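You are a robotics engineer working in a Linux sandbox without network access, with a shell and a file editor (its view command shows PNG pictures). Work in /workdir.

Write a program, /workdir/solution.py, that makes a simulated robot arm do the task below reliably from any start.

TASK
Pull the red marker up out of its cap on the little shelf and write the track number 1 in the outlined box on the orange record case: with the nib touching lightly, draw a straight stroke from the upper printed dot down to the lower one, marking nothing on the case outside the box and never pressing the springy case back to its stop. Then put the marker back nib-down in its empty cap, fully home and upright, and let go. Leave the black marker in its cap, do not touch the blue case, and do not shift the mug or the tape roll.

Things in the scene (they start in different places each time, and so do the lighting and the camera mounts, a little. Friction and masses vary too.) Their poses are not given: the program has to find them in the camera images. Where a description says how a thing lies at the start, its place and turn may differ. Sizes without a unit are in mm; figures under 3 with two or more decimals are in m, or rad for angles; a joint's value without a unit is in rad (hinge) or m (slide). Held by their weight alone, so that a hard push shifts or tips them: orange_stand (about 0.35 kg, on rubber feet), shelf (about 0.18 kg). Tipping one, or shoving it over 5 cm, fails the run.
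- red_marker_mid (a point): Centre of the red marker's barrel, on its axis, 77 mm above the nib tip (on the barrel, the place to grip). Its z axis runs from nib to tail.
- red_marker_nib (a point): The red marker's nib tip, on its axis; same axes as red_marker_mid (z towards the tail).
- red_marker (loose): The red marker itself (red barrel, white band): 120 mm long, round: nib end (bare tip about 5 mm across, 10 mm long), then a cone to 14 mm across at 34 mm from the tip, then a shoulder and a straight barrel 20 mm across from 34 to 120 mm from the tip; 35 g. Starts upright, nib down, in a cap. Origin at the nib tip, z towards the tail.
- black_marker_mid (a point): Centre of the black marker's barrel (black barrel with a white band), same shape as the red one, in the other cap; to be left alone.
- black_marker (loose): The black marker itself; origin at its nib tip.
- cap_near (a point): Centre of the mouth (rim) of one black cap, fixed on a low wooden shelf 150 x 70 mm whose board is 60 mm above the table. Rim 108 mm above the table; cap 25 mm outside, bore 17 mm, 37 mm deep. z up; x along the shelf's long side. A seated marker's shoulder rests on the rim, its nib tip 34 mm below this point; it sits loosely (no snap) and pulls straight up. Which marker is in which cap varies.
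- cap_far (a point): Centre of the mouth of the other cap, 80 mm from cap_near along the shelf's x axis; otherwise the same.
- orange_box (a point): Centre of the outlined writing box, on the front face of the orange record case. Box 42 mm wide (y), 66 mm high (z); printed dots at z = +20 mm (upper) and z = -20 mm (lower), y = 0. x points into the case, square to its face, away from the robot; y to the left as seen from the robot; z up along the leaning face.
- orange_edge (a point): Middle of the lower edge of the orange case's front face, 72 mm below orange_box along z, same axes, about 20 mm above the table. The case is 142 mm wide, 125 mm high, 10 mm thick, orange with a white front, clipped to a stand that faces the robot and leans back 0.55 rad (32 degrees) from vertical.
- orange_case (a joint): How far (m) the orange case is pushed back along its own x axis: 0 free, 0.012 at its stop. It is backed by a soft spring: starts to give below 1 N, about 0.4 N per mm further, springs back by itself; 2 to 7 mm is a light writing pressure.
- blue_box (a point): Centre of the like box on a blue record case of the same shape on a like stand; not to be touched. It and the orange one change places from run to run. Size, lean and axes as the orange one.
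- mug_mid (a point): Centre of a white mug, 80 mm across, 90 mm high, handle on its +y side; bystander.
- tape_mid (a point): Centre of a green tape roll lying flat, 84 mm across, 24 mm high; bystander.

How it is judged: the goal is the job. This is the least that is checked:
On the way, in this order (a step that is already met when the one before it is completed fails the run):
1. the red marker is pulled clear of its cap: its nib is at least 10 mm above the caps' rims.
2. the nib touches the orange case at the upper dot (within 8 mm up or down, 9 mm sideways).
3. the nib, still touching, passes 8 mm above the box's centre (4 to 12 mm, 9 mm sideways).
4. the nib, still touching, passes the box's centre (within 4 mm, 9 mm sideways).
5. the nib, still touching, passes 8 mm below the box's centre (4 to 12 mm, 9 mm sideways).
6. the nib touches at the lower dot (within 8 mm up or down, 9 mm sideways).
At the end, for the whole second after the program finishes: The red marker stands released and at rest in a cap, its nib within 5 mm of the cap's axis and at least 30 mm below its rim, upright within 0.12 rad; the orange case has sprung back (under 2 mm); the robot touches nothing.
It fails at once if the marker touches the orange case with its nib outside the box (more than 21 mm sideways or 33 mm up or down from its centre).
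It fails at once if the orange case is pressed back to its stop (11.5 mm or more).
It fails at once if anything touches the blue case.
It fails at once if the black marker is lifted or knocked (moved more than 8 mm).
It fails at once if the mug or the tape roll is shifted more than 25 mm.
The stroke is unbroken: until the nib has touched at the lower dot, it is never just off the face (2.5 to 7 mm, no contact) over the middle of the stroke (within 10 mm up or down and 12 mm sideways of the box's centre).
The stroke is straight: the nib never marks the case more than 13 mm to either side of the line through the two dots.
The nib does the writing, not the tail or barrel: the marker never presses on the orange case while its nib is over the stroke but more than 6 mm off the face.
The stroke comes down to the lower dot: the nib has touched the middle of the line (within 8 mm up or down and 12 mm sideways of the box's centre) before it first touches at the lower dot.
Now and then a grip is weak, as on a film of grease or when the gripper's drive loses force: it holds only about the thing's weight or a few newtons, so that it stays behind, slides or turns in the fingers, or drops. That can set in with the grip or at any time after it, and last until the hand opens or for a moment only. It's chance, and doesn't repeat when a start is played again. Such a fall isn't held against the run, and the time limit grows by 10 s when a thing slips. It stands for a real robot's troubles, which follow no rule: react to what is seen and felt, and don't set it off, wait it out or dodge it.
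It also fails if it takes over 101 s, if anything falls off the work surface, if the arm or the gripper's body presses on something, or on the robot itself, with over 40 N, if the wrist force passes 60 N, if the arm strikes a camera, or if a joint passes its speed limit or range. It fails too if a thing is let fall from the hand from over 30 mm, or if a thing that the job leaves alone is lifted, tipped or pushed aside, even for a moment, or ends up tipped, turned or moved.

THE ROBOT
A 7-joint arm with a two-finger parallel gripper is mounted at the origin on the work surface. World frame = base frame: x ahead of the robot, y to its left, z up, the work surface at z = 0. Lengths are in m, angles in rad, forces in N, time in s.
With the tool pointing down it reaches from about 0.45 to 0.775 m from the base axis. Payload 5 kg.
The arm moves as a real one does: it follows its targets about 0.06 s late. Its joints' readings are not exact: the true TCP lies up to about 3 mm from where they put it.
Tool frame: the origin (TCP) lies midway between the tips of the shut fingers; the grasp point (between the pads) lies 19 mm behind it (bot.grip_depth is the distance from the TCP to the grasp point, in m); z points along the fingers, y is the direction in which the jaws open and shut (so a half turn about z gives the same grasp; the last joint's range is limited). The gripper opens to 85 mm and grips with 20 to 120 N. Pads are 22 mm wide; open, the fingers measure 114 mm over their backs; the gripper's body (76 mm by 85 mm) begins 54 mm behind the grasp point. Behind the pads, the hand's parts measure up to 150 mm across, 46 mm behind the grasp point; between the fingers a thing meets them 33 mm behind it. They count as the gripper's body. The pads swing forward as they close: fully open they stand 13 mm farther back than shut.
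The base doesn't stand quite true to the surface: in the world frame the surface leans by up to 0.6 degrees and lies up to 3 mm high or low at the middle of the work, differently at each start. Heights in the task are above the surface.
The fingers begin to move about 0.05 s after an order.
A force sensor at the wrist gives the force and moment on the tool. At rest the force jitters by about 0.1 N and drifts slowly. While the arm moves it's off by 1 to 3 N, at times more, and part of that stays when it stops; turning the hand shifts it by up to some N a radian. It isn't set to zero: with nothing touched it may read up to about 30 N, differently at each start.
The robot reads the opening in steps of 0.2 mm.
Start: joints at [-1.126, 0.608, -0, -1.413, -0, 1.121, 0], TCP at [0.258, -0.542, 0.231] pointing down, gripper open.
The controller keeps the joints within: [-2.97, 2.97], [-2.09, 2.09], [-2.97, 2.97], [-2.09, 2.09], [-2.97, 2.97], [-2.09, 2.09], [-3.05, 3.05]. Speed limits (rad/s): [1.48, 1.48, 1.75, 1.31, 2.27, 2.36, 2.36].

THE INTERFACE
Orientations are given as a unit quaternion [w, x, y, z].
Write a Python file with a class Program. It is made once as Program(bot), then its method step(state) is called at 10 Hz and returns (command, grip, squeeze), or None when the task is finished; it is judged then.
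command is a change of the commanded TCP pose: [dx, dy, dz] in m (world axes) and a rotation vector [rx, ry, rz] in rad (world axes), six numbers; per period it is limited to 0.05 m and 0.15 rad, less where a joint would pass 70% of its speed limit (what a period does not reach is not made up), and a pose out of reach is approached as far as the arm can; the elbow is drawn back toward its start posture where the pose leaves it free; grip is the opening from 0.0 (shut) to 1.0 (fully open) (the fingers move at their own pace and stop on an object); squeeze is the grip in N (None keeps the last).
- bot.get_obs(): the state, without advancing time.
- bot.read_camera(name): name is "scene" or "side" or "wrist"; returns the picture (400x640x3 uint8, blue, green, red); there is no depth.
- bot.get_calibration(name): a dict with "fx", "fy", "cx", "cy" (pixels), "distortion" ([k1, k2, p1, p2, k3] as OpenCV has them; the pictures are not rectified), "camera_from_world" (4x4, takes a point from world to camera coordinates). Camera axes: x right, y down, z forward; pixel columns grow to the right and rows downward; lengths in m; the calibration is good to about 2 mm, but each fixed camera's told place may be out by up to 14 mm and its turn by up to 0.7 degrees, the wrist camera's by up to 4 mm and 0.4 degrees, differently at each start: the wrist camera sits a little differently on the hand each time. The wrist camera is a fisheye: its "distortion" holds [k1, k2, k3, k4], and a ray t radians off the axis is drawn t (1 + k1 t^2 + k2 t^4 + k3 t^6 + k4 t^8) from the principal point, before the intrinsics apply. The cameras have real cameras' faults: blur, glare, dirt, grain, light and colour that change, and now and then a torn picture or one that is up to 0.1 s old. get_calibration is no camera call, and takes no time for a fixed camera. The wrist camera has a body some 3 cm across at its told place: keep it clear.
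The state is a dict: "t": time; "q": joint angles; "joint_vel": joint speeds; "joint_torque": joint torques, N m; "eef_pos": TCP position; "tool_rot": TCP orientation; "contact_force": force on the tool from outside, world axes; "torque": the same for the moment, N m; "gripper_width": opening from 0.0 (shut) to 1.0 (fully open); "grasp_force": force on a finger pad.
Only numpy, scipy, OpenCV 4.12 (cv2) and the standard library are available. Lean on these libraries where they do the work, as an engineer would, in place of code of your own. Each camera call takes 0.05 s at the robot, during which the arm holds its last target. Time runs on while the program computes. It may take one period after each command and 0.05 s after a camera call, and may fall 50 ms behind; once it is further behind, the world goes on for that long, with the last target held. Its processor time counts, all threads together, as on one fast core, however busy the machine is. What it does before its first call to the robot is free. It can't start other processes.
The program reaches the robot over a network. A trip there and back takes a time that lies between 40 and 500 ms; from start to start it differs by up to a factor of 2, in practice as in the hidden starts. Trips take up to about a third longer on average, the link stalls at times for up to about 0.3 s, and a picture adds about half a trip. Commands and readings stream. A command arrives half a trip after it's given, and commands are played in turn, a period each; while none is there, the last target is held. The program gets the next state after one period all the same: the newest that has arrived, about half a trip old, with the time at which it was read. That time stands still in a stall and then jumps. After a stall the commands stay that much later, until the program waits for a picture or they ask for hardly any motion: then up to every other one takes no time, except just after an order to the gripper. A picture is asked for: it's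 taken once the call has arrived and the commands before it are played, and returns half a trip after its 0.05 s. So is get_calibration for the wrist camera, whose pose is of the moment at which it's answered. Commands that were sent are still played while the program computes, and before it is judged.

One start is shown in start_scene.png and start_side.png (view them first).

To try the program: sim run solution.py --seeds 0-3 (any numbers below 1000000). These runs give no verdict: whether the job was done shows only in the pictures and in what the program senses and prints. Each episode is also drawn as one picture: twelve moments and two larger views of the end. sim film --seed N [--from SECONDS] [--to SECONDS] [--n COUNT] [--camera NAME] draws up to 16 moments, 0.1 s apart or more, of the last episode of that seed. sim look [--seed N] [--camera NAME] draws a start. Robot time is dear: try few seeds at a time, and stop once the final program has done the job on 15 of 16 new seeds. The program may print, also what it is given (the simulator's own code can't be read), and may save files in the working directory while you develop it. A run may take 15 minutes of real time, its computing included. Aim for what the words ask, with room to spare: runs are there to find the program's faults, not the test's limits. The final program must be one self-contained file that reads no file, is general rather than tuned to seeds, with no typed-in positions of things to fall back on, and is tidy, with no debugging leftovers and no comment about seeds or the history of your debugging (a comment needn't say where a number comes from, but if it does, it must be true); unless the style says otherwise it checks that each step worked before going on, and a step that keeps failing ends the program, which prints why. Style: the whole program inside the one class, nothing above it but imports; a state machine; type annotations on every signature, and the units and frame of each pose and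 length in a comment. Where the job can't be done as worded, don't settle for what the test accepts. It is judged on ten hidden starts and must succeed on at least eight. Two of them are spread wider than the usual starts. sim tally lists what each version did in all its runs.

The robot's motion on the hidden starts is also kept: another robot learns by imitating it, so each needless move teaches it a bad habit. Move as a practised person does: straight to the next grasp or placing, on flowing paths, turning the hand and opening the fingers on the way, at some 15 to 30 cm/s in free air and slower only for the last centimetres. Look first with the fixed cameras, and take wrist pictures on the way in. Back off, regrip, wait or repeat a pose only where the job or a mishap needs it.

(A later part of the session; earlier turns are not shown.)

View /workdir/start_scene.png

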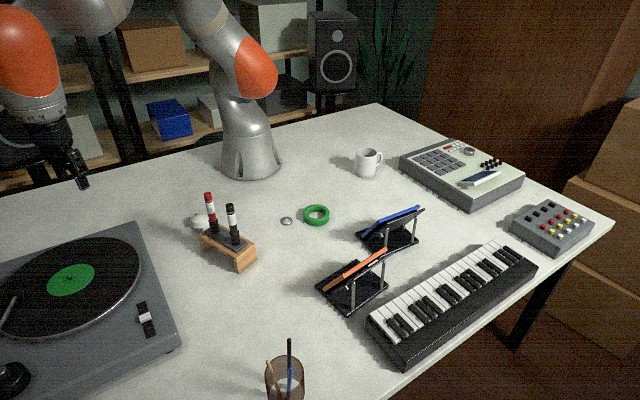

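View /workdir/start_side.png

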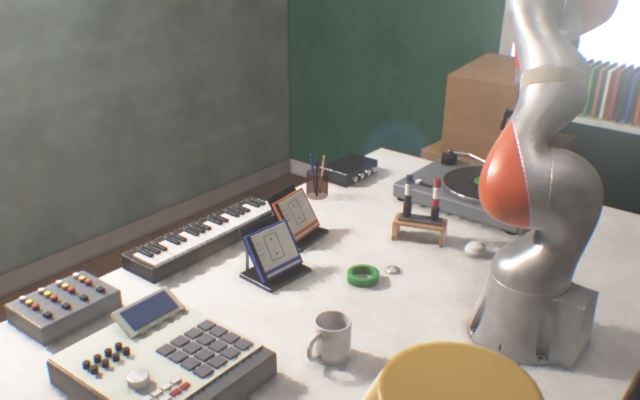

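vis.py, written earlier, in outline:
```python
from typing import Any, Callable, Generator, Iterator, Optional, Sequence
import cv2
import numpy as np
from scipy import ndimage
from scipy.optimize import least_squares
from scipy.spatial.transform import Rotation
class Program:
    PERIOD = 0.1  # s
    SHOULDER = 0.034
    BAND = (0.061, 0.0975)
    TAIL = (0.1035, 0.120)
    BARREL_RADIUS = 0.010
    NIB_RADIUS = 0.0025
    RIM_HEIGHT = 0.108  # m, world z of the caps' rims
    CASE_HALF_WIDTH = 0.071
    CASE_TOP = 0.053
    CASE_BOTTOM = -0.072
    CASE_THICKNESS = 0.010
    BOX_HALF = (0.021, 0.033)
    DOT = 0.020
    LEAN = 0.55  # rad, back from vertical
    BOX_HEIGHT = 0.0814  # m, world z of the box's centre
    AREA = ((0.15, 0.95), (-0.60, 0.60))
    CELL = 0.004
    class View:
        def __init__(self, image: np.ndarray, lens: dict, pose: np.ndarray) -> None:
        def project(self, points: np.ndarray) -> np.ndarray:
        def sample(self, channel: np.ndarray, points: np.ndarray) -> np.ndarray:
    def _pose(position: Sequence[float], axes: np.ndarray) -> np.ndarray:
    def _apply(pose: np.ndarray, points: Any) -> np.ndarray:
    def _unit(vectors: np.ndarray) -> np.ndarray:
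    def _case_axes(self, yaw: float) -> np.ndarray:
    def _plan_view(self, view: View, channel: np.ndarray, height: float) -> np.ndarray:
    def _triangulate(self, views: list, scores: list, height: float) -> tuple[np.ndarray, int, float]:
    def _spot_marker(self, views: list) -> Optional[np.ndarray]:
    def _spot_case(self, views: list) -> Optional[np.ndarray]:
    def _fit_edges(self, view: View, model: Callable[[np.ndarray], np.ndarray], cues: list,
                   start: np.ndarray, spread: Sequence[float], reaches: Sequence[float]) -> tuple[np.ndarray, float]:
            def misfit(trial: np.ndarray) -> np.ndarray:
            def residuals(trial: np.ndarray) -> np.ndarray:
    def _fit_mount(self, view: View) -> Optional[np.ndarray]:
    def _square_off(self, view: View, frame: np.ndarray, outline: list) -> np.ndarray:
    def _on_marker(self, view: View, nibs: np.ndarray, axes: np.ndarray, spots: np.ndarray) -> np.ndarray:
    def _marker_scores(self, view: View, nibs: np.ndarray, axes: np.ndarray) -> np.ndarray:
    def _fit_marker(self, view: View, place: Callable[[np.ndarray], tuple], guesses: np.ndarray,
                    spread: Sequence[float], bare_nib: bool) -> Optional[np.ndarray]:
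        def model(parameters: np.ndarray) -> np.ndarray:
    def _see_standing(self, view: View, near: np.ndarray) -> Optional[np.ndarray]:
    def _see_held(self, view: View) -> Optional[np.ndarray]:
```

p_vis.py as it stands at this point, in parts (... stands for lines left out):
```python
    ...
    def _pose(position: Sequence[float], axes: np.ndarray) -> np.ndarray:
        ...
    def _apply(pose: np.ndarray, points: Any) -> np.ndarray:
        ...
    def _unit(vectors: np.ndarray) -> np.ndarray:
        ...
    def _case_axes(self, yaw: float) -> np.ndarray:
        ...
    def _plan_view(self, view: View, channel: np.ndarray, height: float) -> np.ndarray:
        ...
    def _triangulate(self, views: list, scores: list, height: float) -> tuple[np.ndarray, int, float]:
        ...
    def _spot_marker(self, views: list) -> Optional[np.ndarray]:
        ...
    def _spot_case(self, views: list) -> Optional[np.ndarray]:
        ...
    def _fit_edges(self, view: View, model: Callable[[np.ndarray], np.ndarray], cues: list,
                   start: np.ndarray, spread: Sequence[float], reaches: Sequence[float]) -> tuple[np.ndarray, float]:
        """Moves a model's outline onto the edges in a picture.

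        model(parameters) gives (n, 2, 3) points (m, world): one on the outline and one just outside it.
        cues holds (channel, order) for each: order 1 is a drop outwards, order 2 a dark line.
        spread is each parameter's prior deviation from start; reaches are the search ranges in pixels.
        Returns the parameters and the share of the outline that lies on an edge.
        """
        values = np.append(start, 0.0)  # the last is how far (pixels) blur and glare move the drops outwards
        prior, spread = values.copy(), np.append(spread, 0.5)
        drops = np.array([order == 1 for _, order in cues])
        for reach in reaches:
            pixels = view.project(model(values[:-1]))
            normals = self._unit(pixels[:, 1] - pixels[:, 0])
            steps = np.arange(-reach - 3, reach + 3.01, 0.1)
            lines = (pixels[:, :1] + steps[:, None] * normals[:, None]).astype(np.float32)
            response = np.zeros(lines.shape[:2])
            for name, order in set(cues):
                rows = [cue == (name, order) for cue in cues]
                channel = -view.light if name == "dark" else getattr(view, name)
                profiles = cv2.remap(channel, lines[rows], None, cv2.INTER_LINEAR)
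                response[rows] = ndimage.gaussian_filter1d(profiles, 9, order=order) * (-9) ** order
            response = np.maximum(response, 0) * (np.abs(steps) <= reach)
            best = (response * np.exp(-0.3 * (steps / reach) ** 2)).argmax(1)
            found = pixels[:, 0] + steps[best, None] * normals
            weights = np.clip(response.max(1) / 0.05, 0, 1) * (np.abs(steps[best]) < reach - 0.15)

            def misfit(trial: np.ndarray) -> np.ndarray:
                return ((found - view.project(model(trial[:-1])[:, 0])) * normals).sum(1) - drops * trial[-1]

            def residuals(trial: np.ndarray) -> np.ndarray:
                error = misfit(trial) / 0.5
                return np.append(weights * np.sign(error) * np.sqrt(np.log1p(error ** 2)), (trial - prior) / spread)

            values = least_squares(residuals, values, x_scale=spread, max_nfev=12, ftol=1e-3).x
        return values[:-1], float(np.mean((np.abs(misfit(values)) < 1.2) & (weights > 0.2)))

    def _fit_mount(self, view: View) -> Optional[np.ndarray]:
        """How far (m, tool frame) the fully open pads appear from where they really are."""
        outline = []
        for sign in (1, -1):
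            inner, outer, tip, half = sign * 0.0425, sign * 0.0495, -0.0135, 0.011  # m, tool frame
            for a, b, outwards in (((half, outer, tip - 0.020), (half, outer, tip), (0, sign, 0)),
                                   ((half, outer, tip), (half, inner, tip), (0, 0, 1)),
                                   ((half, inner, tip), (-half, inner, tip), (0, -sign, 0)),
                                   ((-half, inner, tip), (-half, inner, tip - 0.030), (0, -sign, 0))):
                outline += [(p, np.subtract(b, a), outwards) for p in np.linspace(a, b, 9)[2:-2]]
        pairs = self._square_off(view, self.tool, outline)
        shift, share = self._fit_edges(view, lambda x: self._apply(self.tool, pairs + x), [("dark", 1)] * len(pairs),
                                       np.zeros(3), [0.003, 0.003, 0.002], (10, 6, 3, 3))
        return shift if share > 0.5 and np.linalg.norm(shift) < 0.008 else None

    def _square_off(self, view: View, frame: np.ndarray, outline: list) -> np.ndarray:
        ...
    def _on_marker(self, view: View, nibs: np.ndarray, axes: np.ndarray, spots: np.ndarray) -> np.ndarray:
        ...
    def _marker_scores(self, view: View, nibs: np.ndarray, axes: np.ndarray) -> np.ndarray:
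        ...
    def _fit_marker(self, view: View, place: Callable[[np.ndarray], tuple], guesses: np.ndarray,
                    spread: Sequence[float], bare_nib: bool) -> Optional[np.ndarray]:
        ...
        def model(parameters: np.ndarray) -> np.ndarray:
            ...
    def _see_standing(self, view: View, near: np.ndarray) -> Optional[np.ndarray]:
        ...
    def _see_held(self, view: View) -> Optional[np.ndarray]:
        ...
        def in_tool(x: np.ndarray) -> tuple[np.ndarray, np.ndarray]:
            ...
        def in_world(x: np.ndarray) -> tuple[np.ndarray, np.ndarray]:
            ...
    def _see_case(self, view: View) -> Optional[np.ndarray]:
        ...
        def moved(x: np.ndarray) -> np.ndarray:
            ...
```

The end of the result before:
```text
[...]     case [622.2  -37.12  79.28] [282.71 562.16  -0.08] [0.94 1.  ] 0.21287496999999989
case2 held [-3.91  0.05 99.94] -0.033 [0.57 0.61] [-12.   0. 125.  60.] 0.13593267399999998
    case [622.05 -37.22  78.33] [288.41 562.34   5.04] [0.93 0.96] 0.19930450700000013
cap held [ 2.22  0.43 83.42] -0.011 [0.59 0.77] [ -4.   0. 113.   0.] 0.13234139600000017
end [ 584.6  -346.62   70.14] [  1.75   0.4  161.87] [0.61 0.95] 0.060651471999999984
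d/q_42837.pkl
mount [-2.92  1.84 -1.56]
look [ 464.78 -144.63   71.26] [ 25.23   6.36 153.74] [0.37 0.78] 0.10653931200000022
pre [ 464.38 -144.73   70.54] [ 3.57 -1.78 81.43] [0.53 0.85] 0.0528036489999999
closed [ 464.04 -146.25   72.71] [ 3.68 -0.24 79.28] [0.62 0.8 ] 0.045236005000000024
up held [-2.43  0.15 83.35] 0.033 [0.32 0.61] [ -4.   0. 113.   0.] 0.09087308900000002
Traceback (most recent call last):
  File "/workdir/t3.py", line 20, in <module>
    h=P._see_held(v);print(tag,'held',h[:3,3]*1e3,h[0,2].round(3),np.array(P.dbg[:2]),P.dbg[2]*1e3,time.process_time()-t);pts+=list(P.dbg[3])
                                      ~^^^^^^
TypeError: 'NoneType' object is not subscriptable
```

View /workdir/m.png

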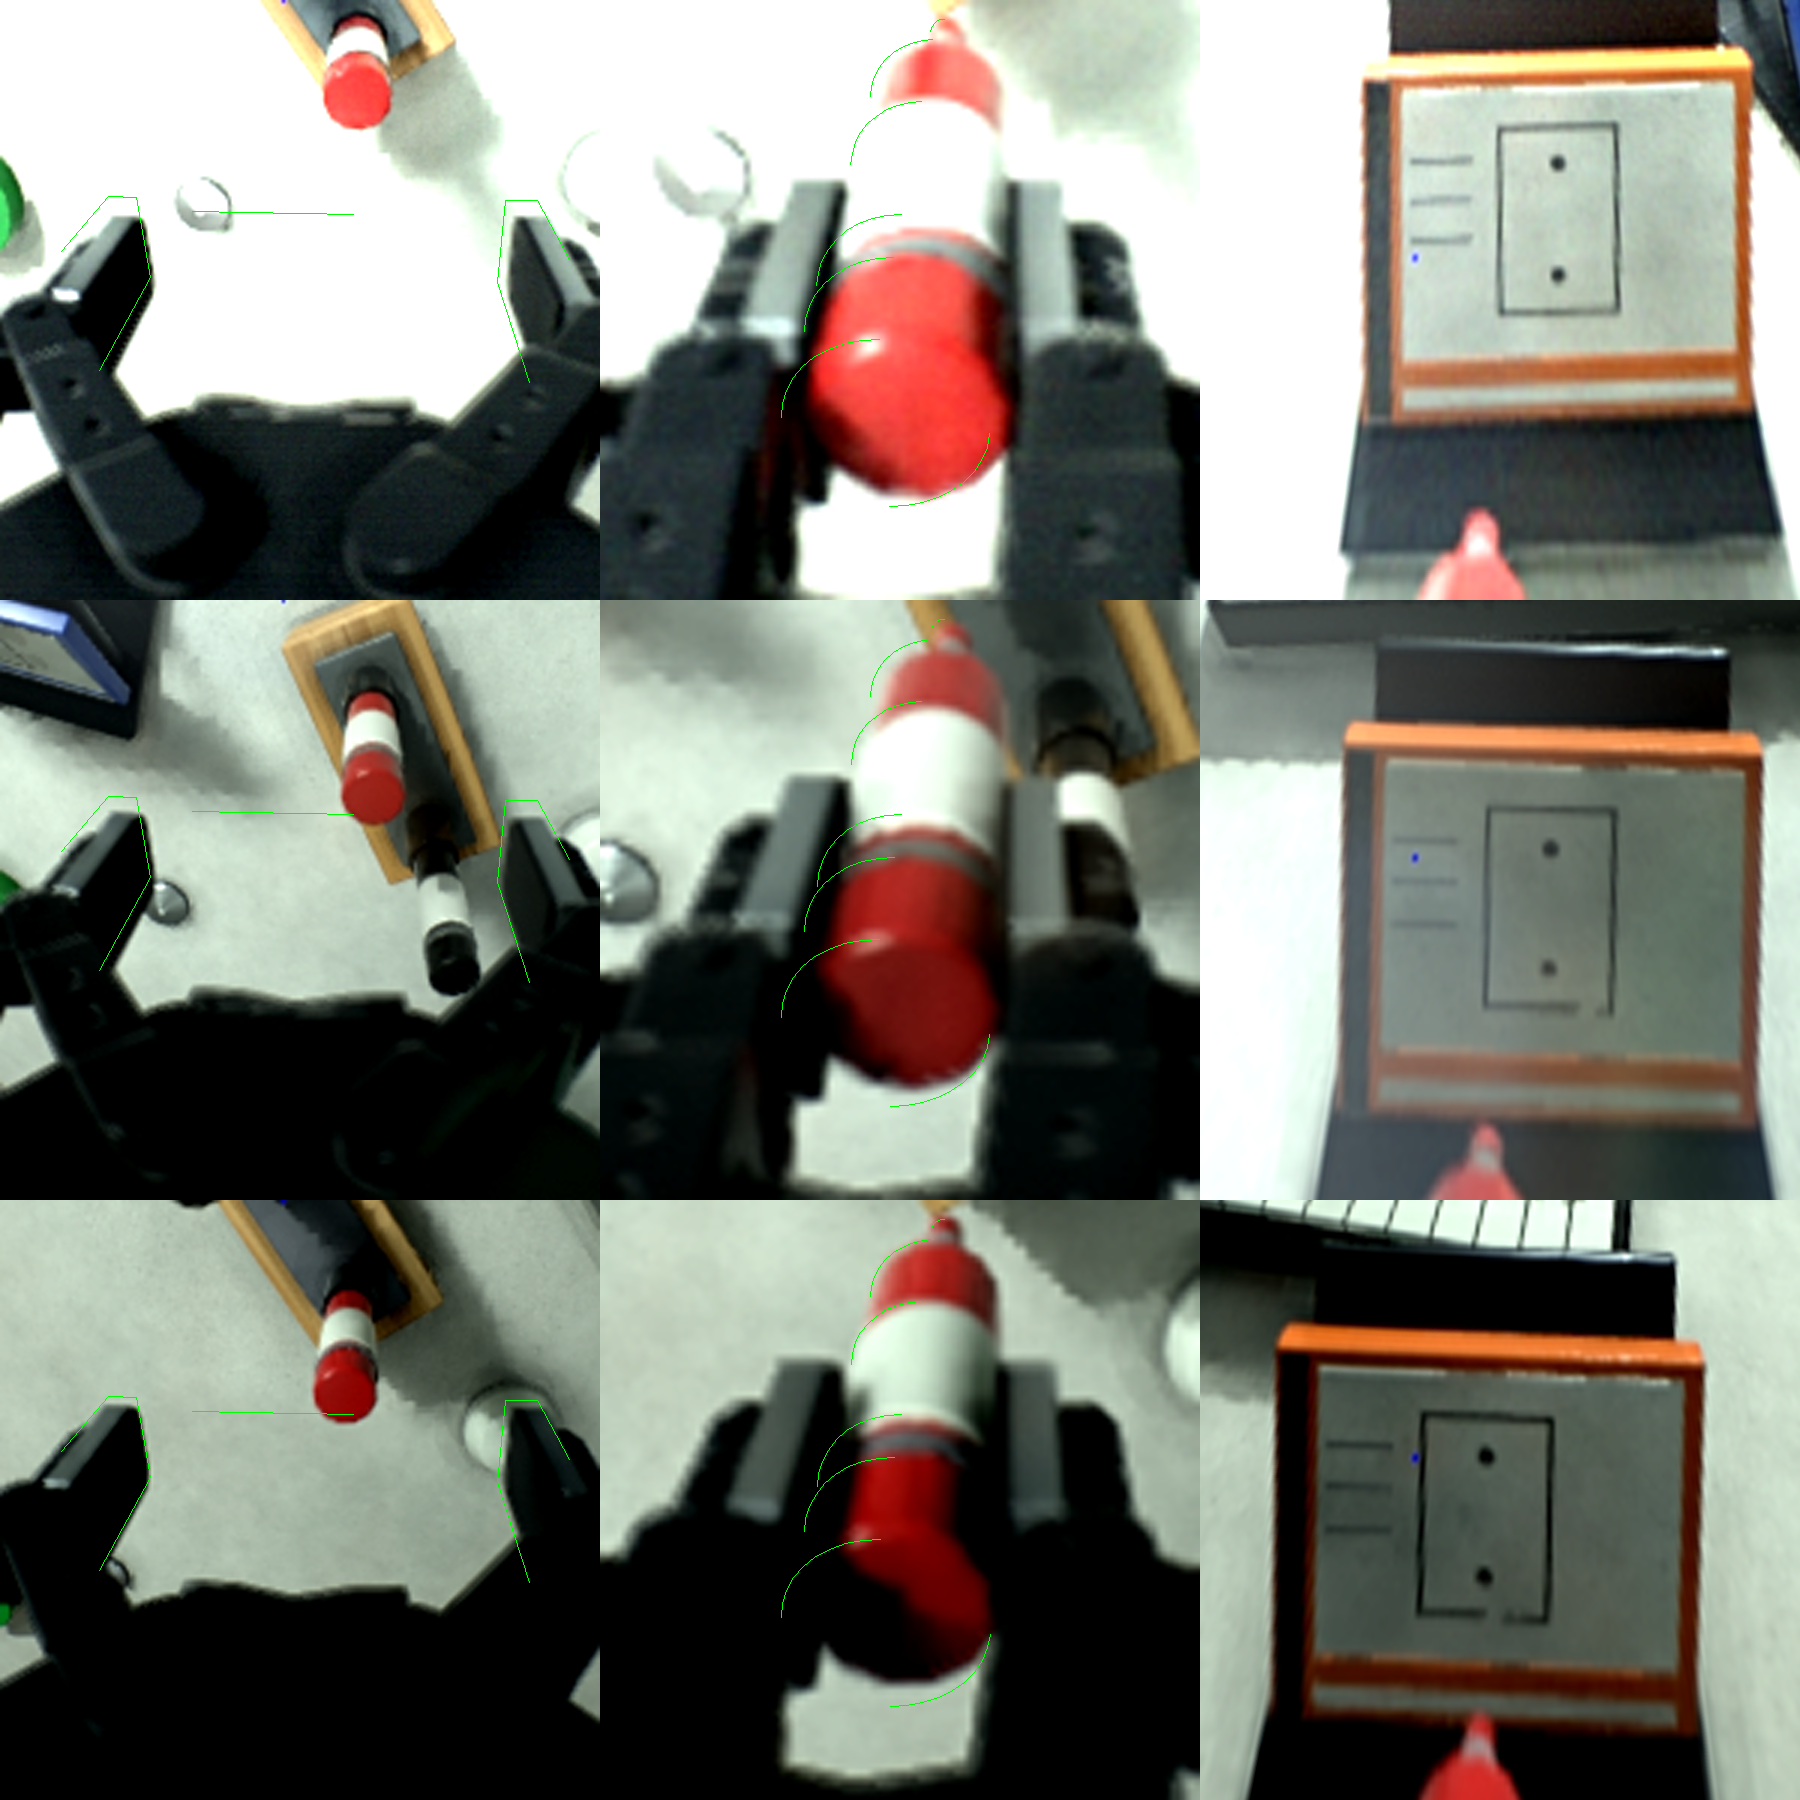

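```bash
cd /workdir; cat > t4.py <<'E'
from vis import *
import pickle,glob,time
np.set_printoptions(precision=2,suppress=True,linewidth=170)
P=Program();P.grip_depth=.019
def TT(st): return P._pose(st['eef_pos'],Rotation.from_quat(st['tool_rot'],scalar_first=True).as_matrix())
V=[];X=[]
for e,f in enumerate(sorted(glob.glob('d/q_*'))):
  for tag,im,c,st,ex in pickle.load(open(f,'rb'))[1]:
    P.tool=TT(st);C=np.linalg.inv(c['camera_from_world'])
    if tag=='look': sh=P._fit_mount(P.View(im,c,C));near=np.r_[ex[:2],.074];print(sh*1e3)
    C[:3,3]-=P.tool[:3,:3]@sh;v=P.View(im,c,C);v.im=im;v.mk=v.pure_red-.7*v.light
    if tag=='pre': n=P._see_standing(v,near);X+=[*n,*n[:2]];G=P.tool
    if tag in('look','pre'):V.append((e,0,v,np.eye(4),tag))
    if tag in('closed','up','case','cap'):V.append((e,1,v,P.tool@np.linalg.inv(G),tag))
near=np.linspace(-1,1,9)
def edges(d,bare):
    sh,b0,b1,t0,t1,r1,r2,nb=d;r=.01;k=.001
    arcs=[(b0,r1,near,-1,'light'),(b1,r1,near,1,'light'),(t0,r2,near,-1,'mk'),(t1,r2,1.2*near+np.pi,1,'mk'),(sh,r1,[-1.1,-.9,-.7,.7,.9,1.1] if bare else near,-1,'mk' if bare else 'pure_red')]
    if bare:arcs+=[(nb,.002,[-1,-.5,0,.5,1],-1,'mk')]
    E=[((s,r,a),(s,r,a+.01),(s+o*k,r,a),n,g) for g,(s,r,A,o,n) in enumerate(arcs) for a in A]
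    E+=[((s,r,a),(s+k,r,a),(s,r+k,a),'mk',6+(s>.1)) for s,r in((.04,r1),(.046,r1),(.052,r1),(.108,r2),(.112,r2),(.116,r2)) for a in(-1.45,1.45)]
    return E
def px(x,o):
    e,h,v,M,tag=o;n=x[8+5*e:13+5*e];n=np.r_[n[3:],n[2]] if h else n[:3];E=edges(x[:8],tag in('up','case','cap'))
    t=P._on_marker(v,P._apply(M,n)[None],M[:3,2][None],np.array([q[:3] for q in E]).reshape(-1,3)).reshape(-1,3,3);t[:,1:]-=t[:,:1]
    return v.project(P._square_off(v,np.eye(4),t)),E
x=np.r_[.034,.061,.0975,.1035,.12,.01,.01,.001,X];x0=x.copy()
for it in range(3):
    F=[]
    for o in V:
        p,E=px(x,o);n=P._unit(p[:,1]-p[:,0]);s=np.arange(-6,6,.1);L=(p[:,:1]+s[:,None]*n[:,None]).astype(np.float32)
        R=np.array([-9*ndimage.gaussian_filter1d(cv2.remap(getattr(o[2],q[3]),l[None],None,1)[0],9,order=1) for q,l in zip(E,L)])*(abs(s)<2.5)
        F.append((p[:,0]+s[R.argmax(1),None]*n,n,np.clip(R.max(1)/.05,0,1)))
    res=lambda x:[((f-px(x,o)[0][:,0])*n).sum(1)*w for o,(f,n,w) in zip(V,F)]
    x=least_squares(lambda x:np.r_[np.concatenate(res(x)),(x[4]-.12)*2e3],x,loss='soft_l1',f_scale=.4,x_scale=.001,max_nfev=15).x
    print(x[:8]*1e3,x[10::5]*1e3)
T=[]
for o,r in zip(V,res(x)):
    p,E=px(x,o);g=np.array([q[4] for q in E]);print(o[0],o[4].ljust(7),np.array([np.median(r[g==k]) if (g==k).any() else 0 for k in range(8)]))
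    c=p[:,0].mean(0).astype(int)-[30,45];im=cv2.resize(o[2].im[c[1]:c[1]+100,c[0]:c[0]+60],None,fx=5,fy=5,interpolation=2)
    for u in (p[:,0]-c+.5)*5-.5:cv2.circle(im,u.round().astype(int).tolist(),1,(0,255,0),-1)
    T.append(im)
cv2.imwrite('m.png',np.vstack([np.hstack(T[i:i+6]) for i in range(0,24,6)]))
E
OMP_NUM_THREADS=1 python3 t4.py
```

View /workdir/m.png

```text
[-2.7  -1.95 -0.26]
[-2.92  1.84 -1.56]
[-3.    1.18 -1.65]
[-0.07  0.94 -3.28]
[ 35.09  60.7   97.53 104.11 120.01  10.08   9.74  -4.14] [67.52 70.   65.23 64.32]
[ 34.87  60.4   97.49 103.8  120.02  10.2    9.62  -4.79] [67.67 69.67 63.87 63.23]
[ 35.02  60.48  97.54 103.6  120.02  10.28   9.58  -4.92] [67.7  69.62 63.8  63.24]
0 look    [-0.23  0.64  0.49  0.38 -0.    0.    1.04 -0.45]
0 pre     [-0.13 -0.19  0.25 -0.13 -0.01  0.    0.72  0.12]
0 closed  [-0.05 -0.32  0.11  0.24 -0.02  0.    0.51 -0.23]
0 up      [-0.06 -0.38  0.27  0.24 -0.55 -0.58  0.    0.04]
0 case    [-0.32 -0.22 -0.14  0.   -0.08  0.17 -0.26 -0.87]
0 cap     [-0.12 -0.37  0.07  0.15 -0.79  0.02  0.   -0.15]
1 look    [ 0.52  0.78  0.69 -0.31  0.53  0.    0.48  0.09]
1 pre     [-0.26  0.78  0.03 -0.23  0.26  0.    0.25 -0.27]
1 closed  [ 0.05  0.31  0.07 -0.45  0.77  0.    0.09  1.58]
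1 up      [ 0.09  0.22  0.15 -0.17 -1.81 -1.46 -0.21  1.94]
1 case    [ 0.39  0.32  0.24 -0.03 -1.72  0.64 -0.04  2.09]
1 cap     [ 0.22  0.38  0.12 -0.32 -1.48 -0.86 -0.    1.64]
2 look    [-0.2   0.63 -0.16 -0.11  0.31  0.    1.32 -0.24]
2 pre     [-0.2   0.03 -0.12 -0.29  0.33  0.    0.3  -0.02]
2 closed  [-0.09 -0.01 -0.12 -0.05  0.72  0.    0.28 -0.02]
2 up      [-0.13 -0.05 -0.12 -0.35 -0.43 -0.2   0.01  0.2 ]
2 case    [ 0.11 -0.21 -0.03 -0.09  0.56  1.94  0.04  0.38]
2 cap     [-0.1   0.   -0.13 -0.05 -0.96  0.34 -0.    0.  ]
3 look    [-0.01  1.22 -0.06  0.08 -0.19  0.    1.01 -0.04]
3 pre     [ 0.01 -0.    0.01 -0.52  0.03  0.    0.11 -0.02]
3 closed  [ 0.1  -0.   -0.37  0.32  0.13  0.    0.25 -1.  ]
3 up      [ 0.   -0.1  -0.1   0.22 -0.45 -0.18 -0.19 -1.81]
3 case    [ 0.2  -0.1   0.15  0.22  1.08  0.52  0.19 -0.12]
3 cap     [ 0.   -0.2  -0.27  0.22 -0.57 -0.28 -0.23 -1.88]
```

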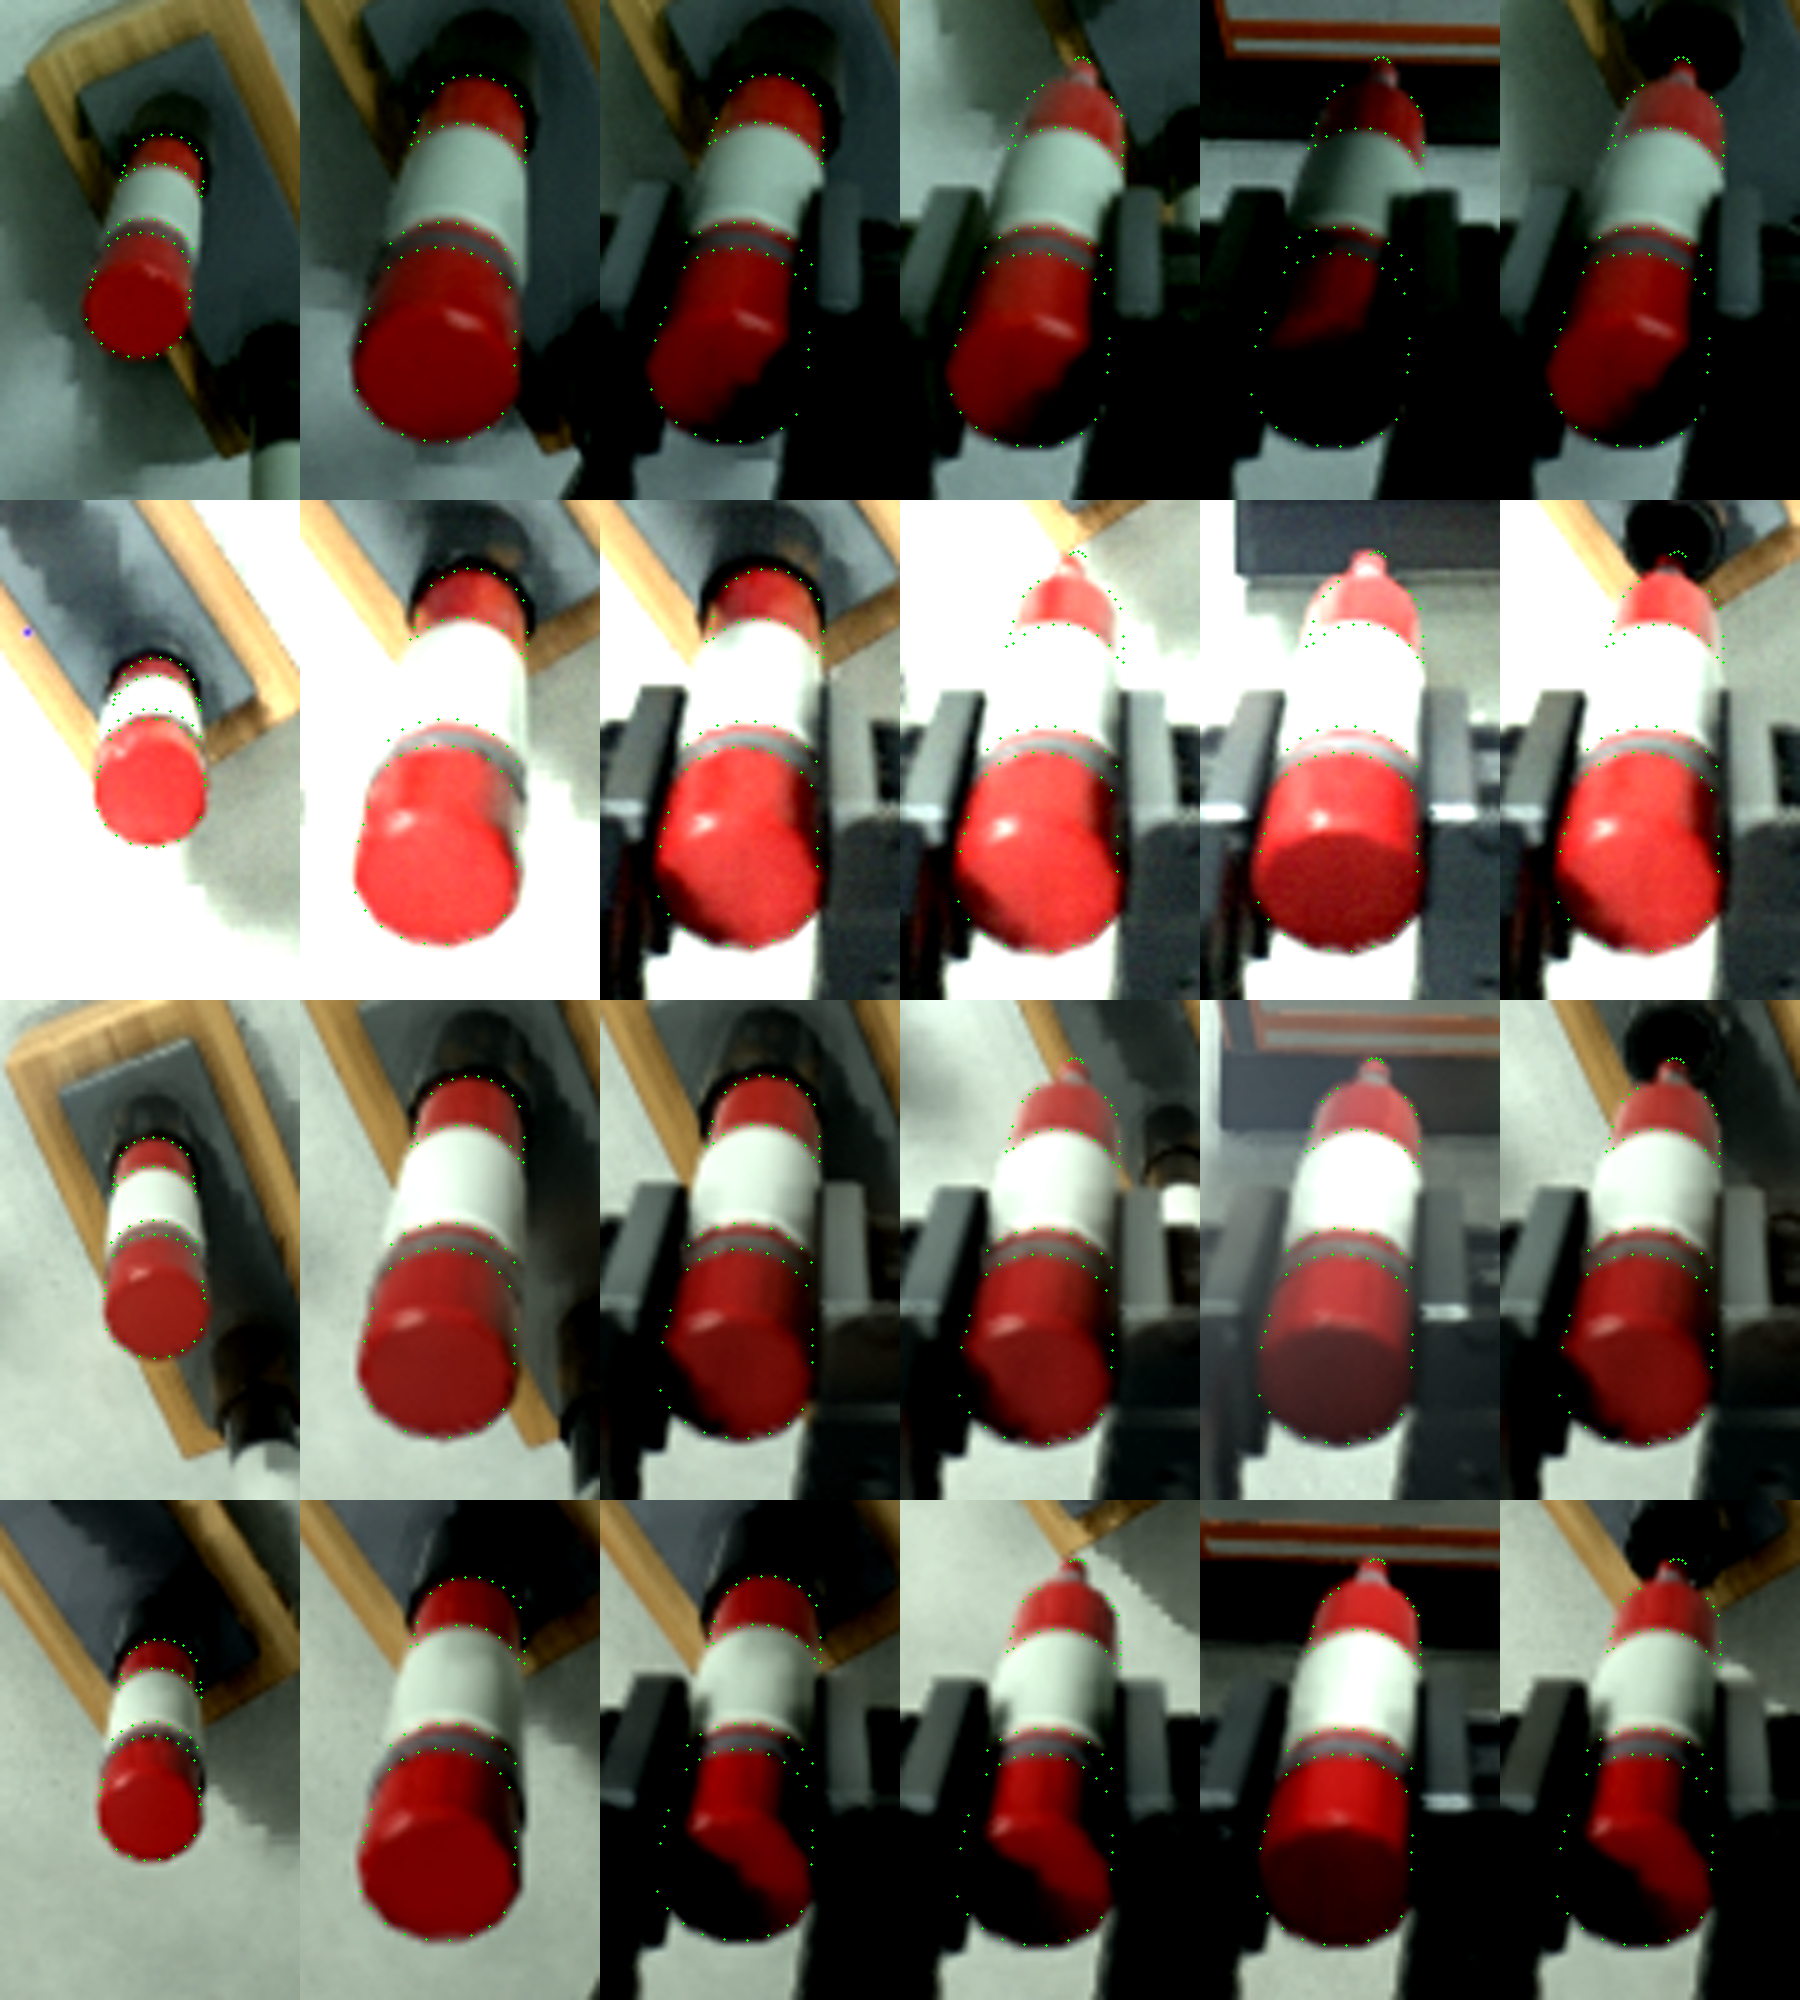

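```bash
cd /workdir; sed -i 's/-0.0135, 0.011/-0.0145, 0.011/' p_vis.py; cat p_head.py p_view.py p_vis.py > vis.py; sed -i 's/(x\[4\]-.12)\*2e3\]/np.repeat([(x[4]-.12)*2e3,(x[10::5].mean()-.074)*2e3,(x[7]-.0005)*1e3],30)]/' t4.py; OMP_NUM_THREADS=1 python3 t4.py
```

```text
[-2.65 -1.94  0.58]
[-2.87  1.89 -0.74]
[-2.98  1.18 -0.74]
[-0.05  0.93 -2.39]
[ 38.64  62.91  97.85 104.09 119.87   9.41   9.1    0.55] [74.98 76.95 72.37 71.25]
[ 38.03  62.3   97.37 103.54 119.85   9.31   8.86   0.57] [75.62 76.34 72.05 71.51]
[ 37.8   62.11  97.22 103.35 119.86   9.3    8.82   0.57] [75.6  76.47 72.02 71.44]
0 look    [-0.61  1.21  0.11  1.43 -0.31  0.    1.37 -0.25]
0 pre     [-0.03 -0.25  0.57 -0.48  0.06  0.    1.67  0.52]
0 closed  [-0.12 -0.27 -0.02  0.06 -0.1   0.    0.42 -0.17]
0 up      [-0.15 -0.37  0.17 -0.09 -0.38 -1.04 -0.62  0.16]
0 case    [-0.29 -0.   -0.16 -0.07  0.1  -0.4  -0.1  -0.08]
0 cap     [-0.15 -0.3  -0.02 -0.17 -0.84 -0.54  0.07 -0.14]
1 look    [-0.29  2.01 -0.67  1.59 -0.31  0.    1.   -0.31]
1 pre     [ 0.38  0.11  0.7  -0.99  0.88  0.    0.91  0.08]
1 closed  [ 0.12  0.22  0.05 -0.26  0.8   0.   -0.35  2.07]
1 up      [ 0.17  0.22  0.09 -0.16 -1.51 -1.76 -0.46  2.32]
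1 case    [ 0.47  0.33  0.16 -0.03 -1.37  0.34 -0.49  2.51]
1 cap     [ 0.29  0.3   0.09 -0.32 -1.2  -1.16 -0.5   2.07]
2 look    [-0.5   1.1  -0.79  1.19  0.    0.    1.66  0.2 ]
2 pre     [ 0.07 -0.27  0.17 -1.09  0.48  0.    1.05  0.07]
2 closed  [-0.12  0.08 -0.22 -0.11  0.58  0.   -0.24  0.29]
2 up      [-0.15  0.   -0.19 -0.51 -0.37 -0.57 -0.13  0.39]
2 case    [-0.   -0.12 -0.02 -0.31  0.53  1.46 -0.14  0.63]
2 cap     [-0.16  0.05 -0.22 -0.23 -0.74 -0.24 -0.21  0.39]
3 look    [-0.49  1.7  -0.48  1.08 -0.59  0.    1.83  0.2 ]
3 pre     [ 0.32 -0.28  0.3  -1.29  0.29  0.    1.28  0.05]
3 closed  [ 0.1  -0.09 -0.29 -0.   -0.    0.    0.81 -1.58]
3 up      [-0.09 -0.05 -0.21 -0.   -0.4  -0.64  0.18 -2.11]
3 case    [ 0.2   0.01  0.23 -0.21  1.21 -0.05  0.23  0.13]
3 cap     [-0.09 -0.09 -0.31 -0.01 -0.5  -0.74  0.12 -2.16]
```

```bash
cd /workdir; cat > t5.py <<'E'
from vis import *
import pickle,glob,time
np.set_printoptions(precision=2,suppress=True,linewidth=170)
P=Program()
def TT(st): return P._pose(st['eef_pos'],Rotation.from_quat(st['tool_rot'],scalar_first=True).as_matrix())
S=cv2.SIFT_create(contrastThreshold=.015)
for e,f in enumerate(sorted(glob.glob('d/q_*'))):
  I=[]
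  for tag,im,c,st,ex in pickle.load(open(f,'rb'))[1]:
    P.tool=TT(st);C=np.linalg.inv(c['camera_from_world'])
    if tag=='look': sh=P._fit_mount(P.View(im,c,C))
    C[:3,3]-=P.tool[:3,:3]@sh;v=P.View(im,c,C)
    if tag[:4]=='case':
        P.case=P._pose(ex[0],P._case_axes(ex[1]));k=P._see_case(v);print('    case',k[:3,3]*1e3,Rotation.from_matrix(k[:3,:3]).as_euler('ZYX')*1e3,np.array(P.dbg[:2]))
    I.append((C,*S.detectAndCompute(im,None)))
  M=[]
  for i in range(len(I)):
    for j in range(i):
      if np.linalg.norm(I[i][0][:3,3]-I[j][0][:3,3])<.02:continue
      for a,b in cv2.BFMatcher().knnMatch(I[i][2],I[j][2],2):
        p,q=np.array(I[i][1][a.queryIdx].pt),np.array(I[j][1][a.trainIdx].pt)
        if a.distance<.6*b.distance and np.linalg.norm(p-q)>4 and max(np.linalg.norm(p-[338,203]),np.linalg.norm(q-[338,203]))<260:M.append((i,j,*p,*q))
  M=np.array(M);Cs=np.array([o[0] for o in I]);A,B=Cs[M[:,0].astype(int)],Cs[M[:,1].astype(int)]
  def res(x):
    K=v.matrix.copy();K[0,0]*=1+x[3];K[1,1]*=1+x[3];K[:2,2]+=x[4:6]*1e3;R=Rotation.from_rotvec(x[:3]).as_matrix()
    ray=lambda C,p:np.einsum('nij,nj->ni',C[:,:3,:3],P._unit(np.c_[cv2.fisheye.undistortPoints(p[:,None].copy(),K,v.distortion)[:,0],np.ones(len(p))])@R.T)
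    a,b=ray(A,M[:,2:4]),ray(B,M[:,4:6]);t=P._unit((A-B)[:,:3]@np.r_[x[6:],1])
    return np.r_[214*(np.cross(a,t)*b).sum(1)/np.hypot(np.linalg.norm(np.cross(a,t),axis=1),np.linalg.norm(np.cross(b,t),axis=1)),x[6:]/.004]
  r=least_squares(res,np.zeros(9),loss='cauchy',f_scale=.3,x_scale=.001);print(len(M),r.x*1e3,np.median(abs(res(0*r.x))),np.median(abs(r.fun)))
E
python3 t5.py
```

```text
    case [621.87 -37.22  79.9 ] [282.47 562.19  -0.15] [0.95 1.  ]
    case [621.7  -37.31  79.02] [288.29 562.12   4.78] [0.93 0.96]
1369 [  5.87  42.18 -43.19  27.99   6.76   1.01 -31.55  -0.16  -0.03] 0.314378898874481 0.295458285857626
    case [617.03 243.59  82.05] [-75.85 562.5   12.89] [0.67 0.86]
Traceback (most recent call last):
  File "/workdir/t5.py", line 14, in <module>
    P.case=P._pose(ex[0],P._case_axes(ex[1]));k=P._see_case(v);print('    case',k[:3,3]*1e3,Rotation.from_matrix(k[:3,:3]).as_euler('ZYX')*1e3,np.array(P.dbg[:2]))
                                                                                ~^^^^^^
TypeError: 'NoneType' object is not subscriptable
```

```bash
cd /workdir; sed -i 's/^        return values\[:-1\], float/        self.mis = (misfit(values), weights, values[-1])  #DBG\n&/' p_vis.py; cat p_head.py p_view.py p_vis.py > vis.py
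cat > t6.py <<'E'
from vis import *
import pickle,glob,time
np.set_printoptions(precision=2,suppress=True,linewidth=170)
P=Program();T=[]
def TT(st): return P._pose(st['eef_pos'],Rotation.from_quat(st['tool_rot'],scalar_first=True).as_matrix())
for e,f in enumerate(sorted(glob.glob('d/q_*'))):
  for tag,im,c,st,ex in pickle.load(open(f,'rb'))[1]:
    P.tool=TT(st);C=np.linalg.inv(c['camera_from_world'])
    if tag=='look': sh=P._fit_mount(P.View(im,c,C))
    C[:3,3]-=P.tool[:3,:3]@sh;v=P.View(im,c,C)
    if tag[:4]=='case':
        P.case=P._pose(ex[0],P._case_axes(ex[1]));k=P._see_case(v);print(e,None if k is None else k[:3,3]*1e3,P.dbg[2]*1e3,np.array(P.dbg[:2]))
        print('    ',np.array([np.median(g) for g in np.split(P.mis[0],[10,20,28,36,37,38,39,40,48,62,76,88,89,90])]),round(P.mis[2],2))
        o=cv2.resize(im[105:255,250:410],None,fx=3,fy=3,interpolation=2)
        for u in (v.project(P.dbg[3])-[250,105]+.5)*3-.5: cv2.line(o,*u.round().astype(int).tolist(),(0,255,0))
        T.append(o)
cv2.imwrite('m.png',np.vstack([np.hstack(T[::2]),np.hstack(T[1::2])]))
E
python3 t6.py
```

View /workdir/m.png

```text
0 [621.87 -37.22  79.9 ] [  0.58   0.29  -1.5   -3.68  11.63 -27.45] [0.95 1.  ]
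     [-0.2  -0.09 -0.21 -0.   -0.21  0.   -0.1   0.21 -0.05  0.16 -0.01 -0.13 -0.02 -0.14 -0.23] -0.18
0 [621.7  -37.31  79.02] [  0.4    0.21  -2.38   0.3   12.78 -24.23] [0.93 0.96]
     [-0.16  0.03 -0.05 -0.03 -0.2  -0.11 -0.18 -0.21 -0.19  0.13 -0.07 -0.19 -0.01 -0.09 -0.  ] -0.11
1 [617.03 243.59  82.05] [  0.87   0.52   0.65  11.6   11.9  -52.65] [0.67 0.86]
     [-0.28 -0.   -0.14 -0.01  0.    0.   -0.1   0.11  0.    1.6   0.1  -0.51 -0.81  1.27  0.23] -0.02
1 None [-2.35 -0.41 16.88  3.24 11.92 28.61] [0.55 0.51]
     [-0.07  0.04 -0.62 -0.   -1.32 -1.9   0.4  -1.92 -1.61  0.04 -3.89 -1.18 -5.5  -5.45 -5.48] 0.51
2 [681.4  216.93  78.41] [  1.62  -0.15  -2.99   9.04   6.95 -15.65] [0.92 0.98]
     [-0.31 -0.01 -0.2  -0.41 -0.2  -0.11 -0.41 -0.01 -0.16  0.26  0.07 -0.63 -0.05  0.07  0.11] 0.03
2 [681.19 216.68  77.65] [  0.83  -0.36  -3.75  10.91  10.68 -15.36] [0.92 0.98]
     [-0.31  0.   -0.26 -0.42 -0.12 -0.1  -0.22 -0.1  -0.11  0.31  0.06 -0.53  0.04 -0.04  0.05] 0.06
3 [717.23 -42.47  78.77] [  1.38   0.51  -2.63   4.27  -1.66 -30.55] [0.93 0.99]
     [-0.24 -0.09 -0.16 -0.42 -0.21 -0.09 -0.41  0.12 -0.15  0.37 -0.09 -0.25  0.38  0.04  0.16] -0.05
3 [717.01 -42.64  78.61] [  0.8    0.31  -2.79   5.16  -0.99 -31.6 ] [0.91 0.92]
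     [-0.3  -0.11 -0.25 -0.76 -0.4   0.1  -0.6   0.29 -0.15  0.29 -0.11 -0.22  0.26  0.07  0.16] -0.1
```

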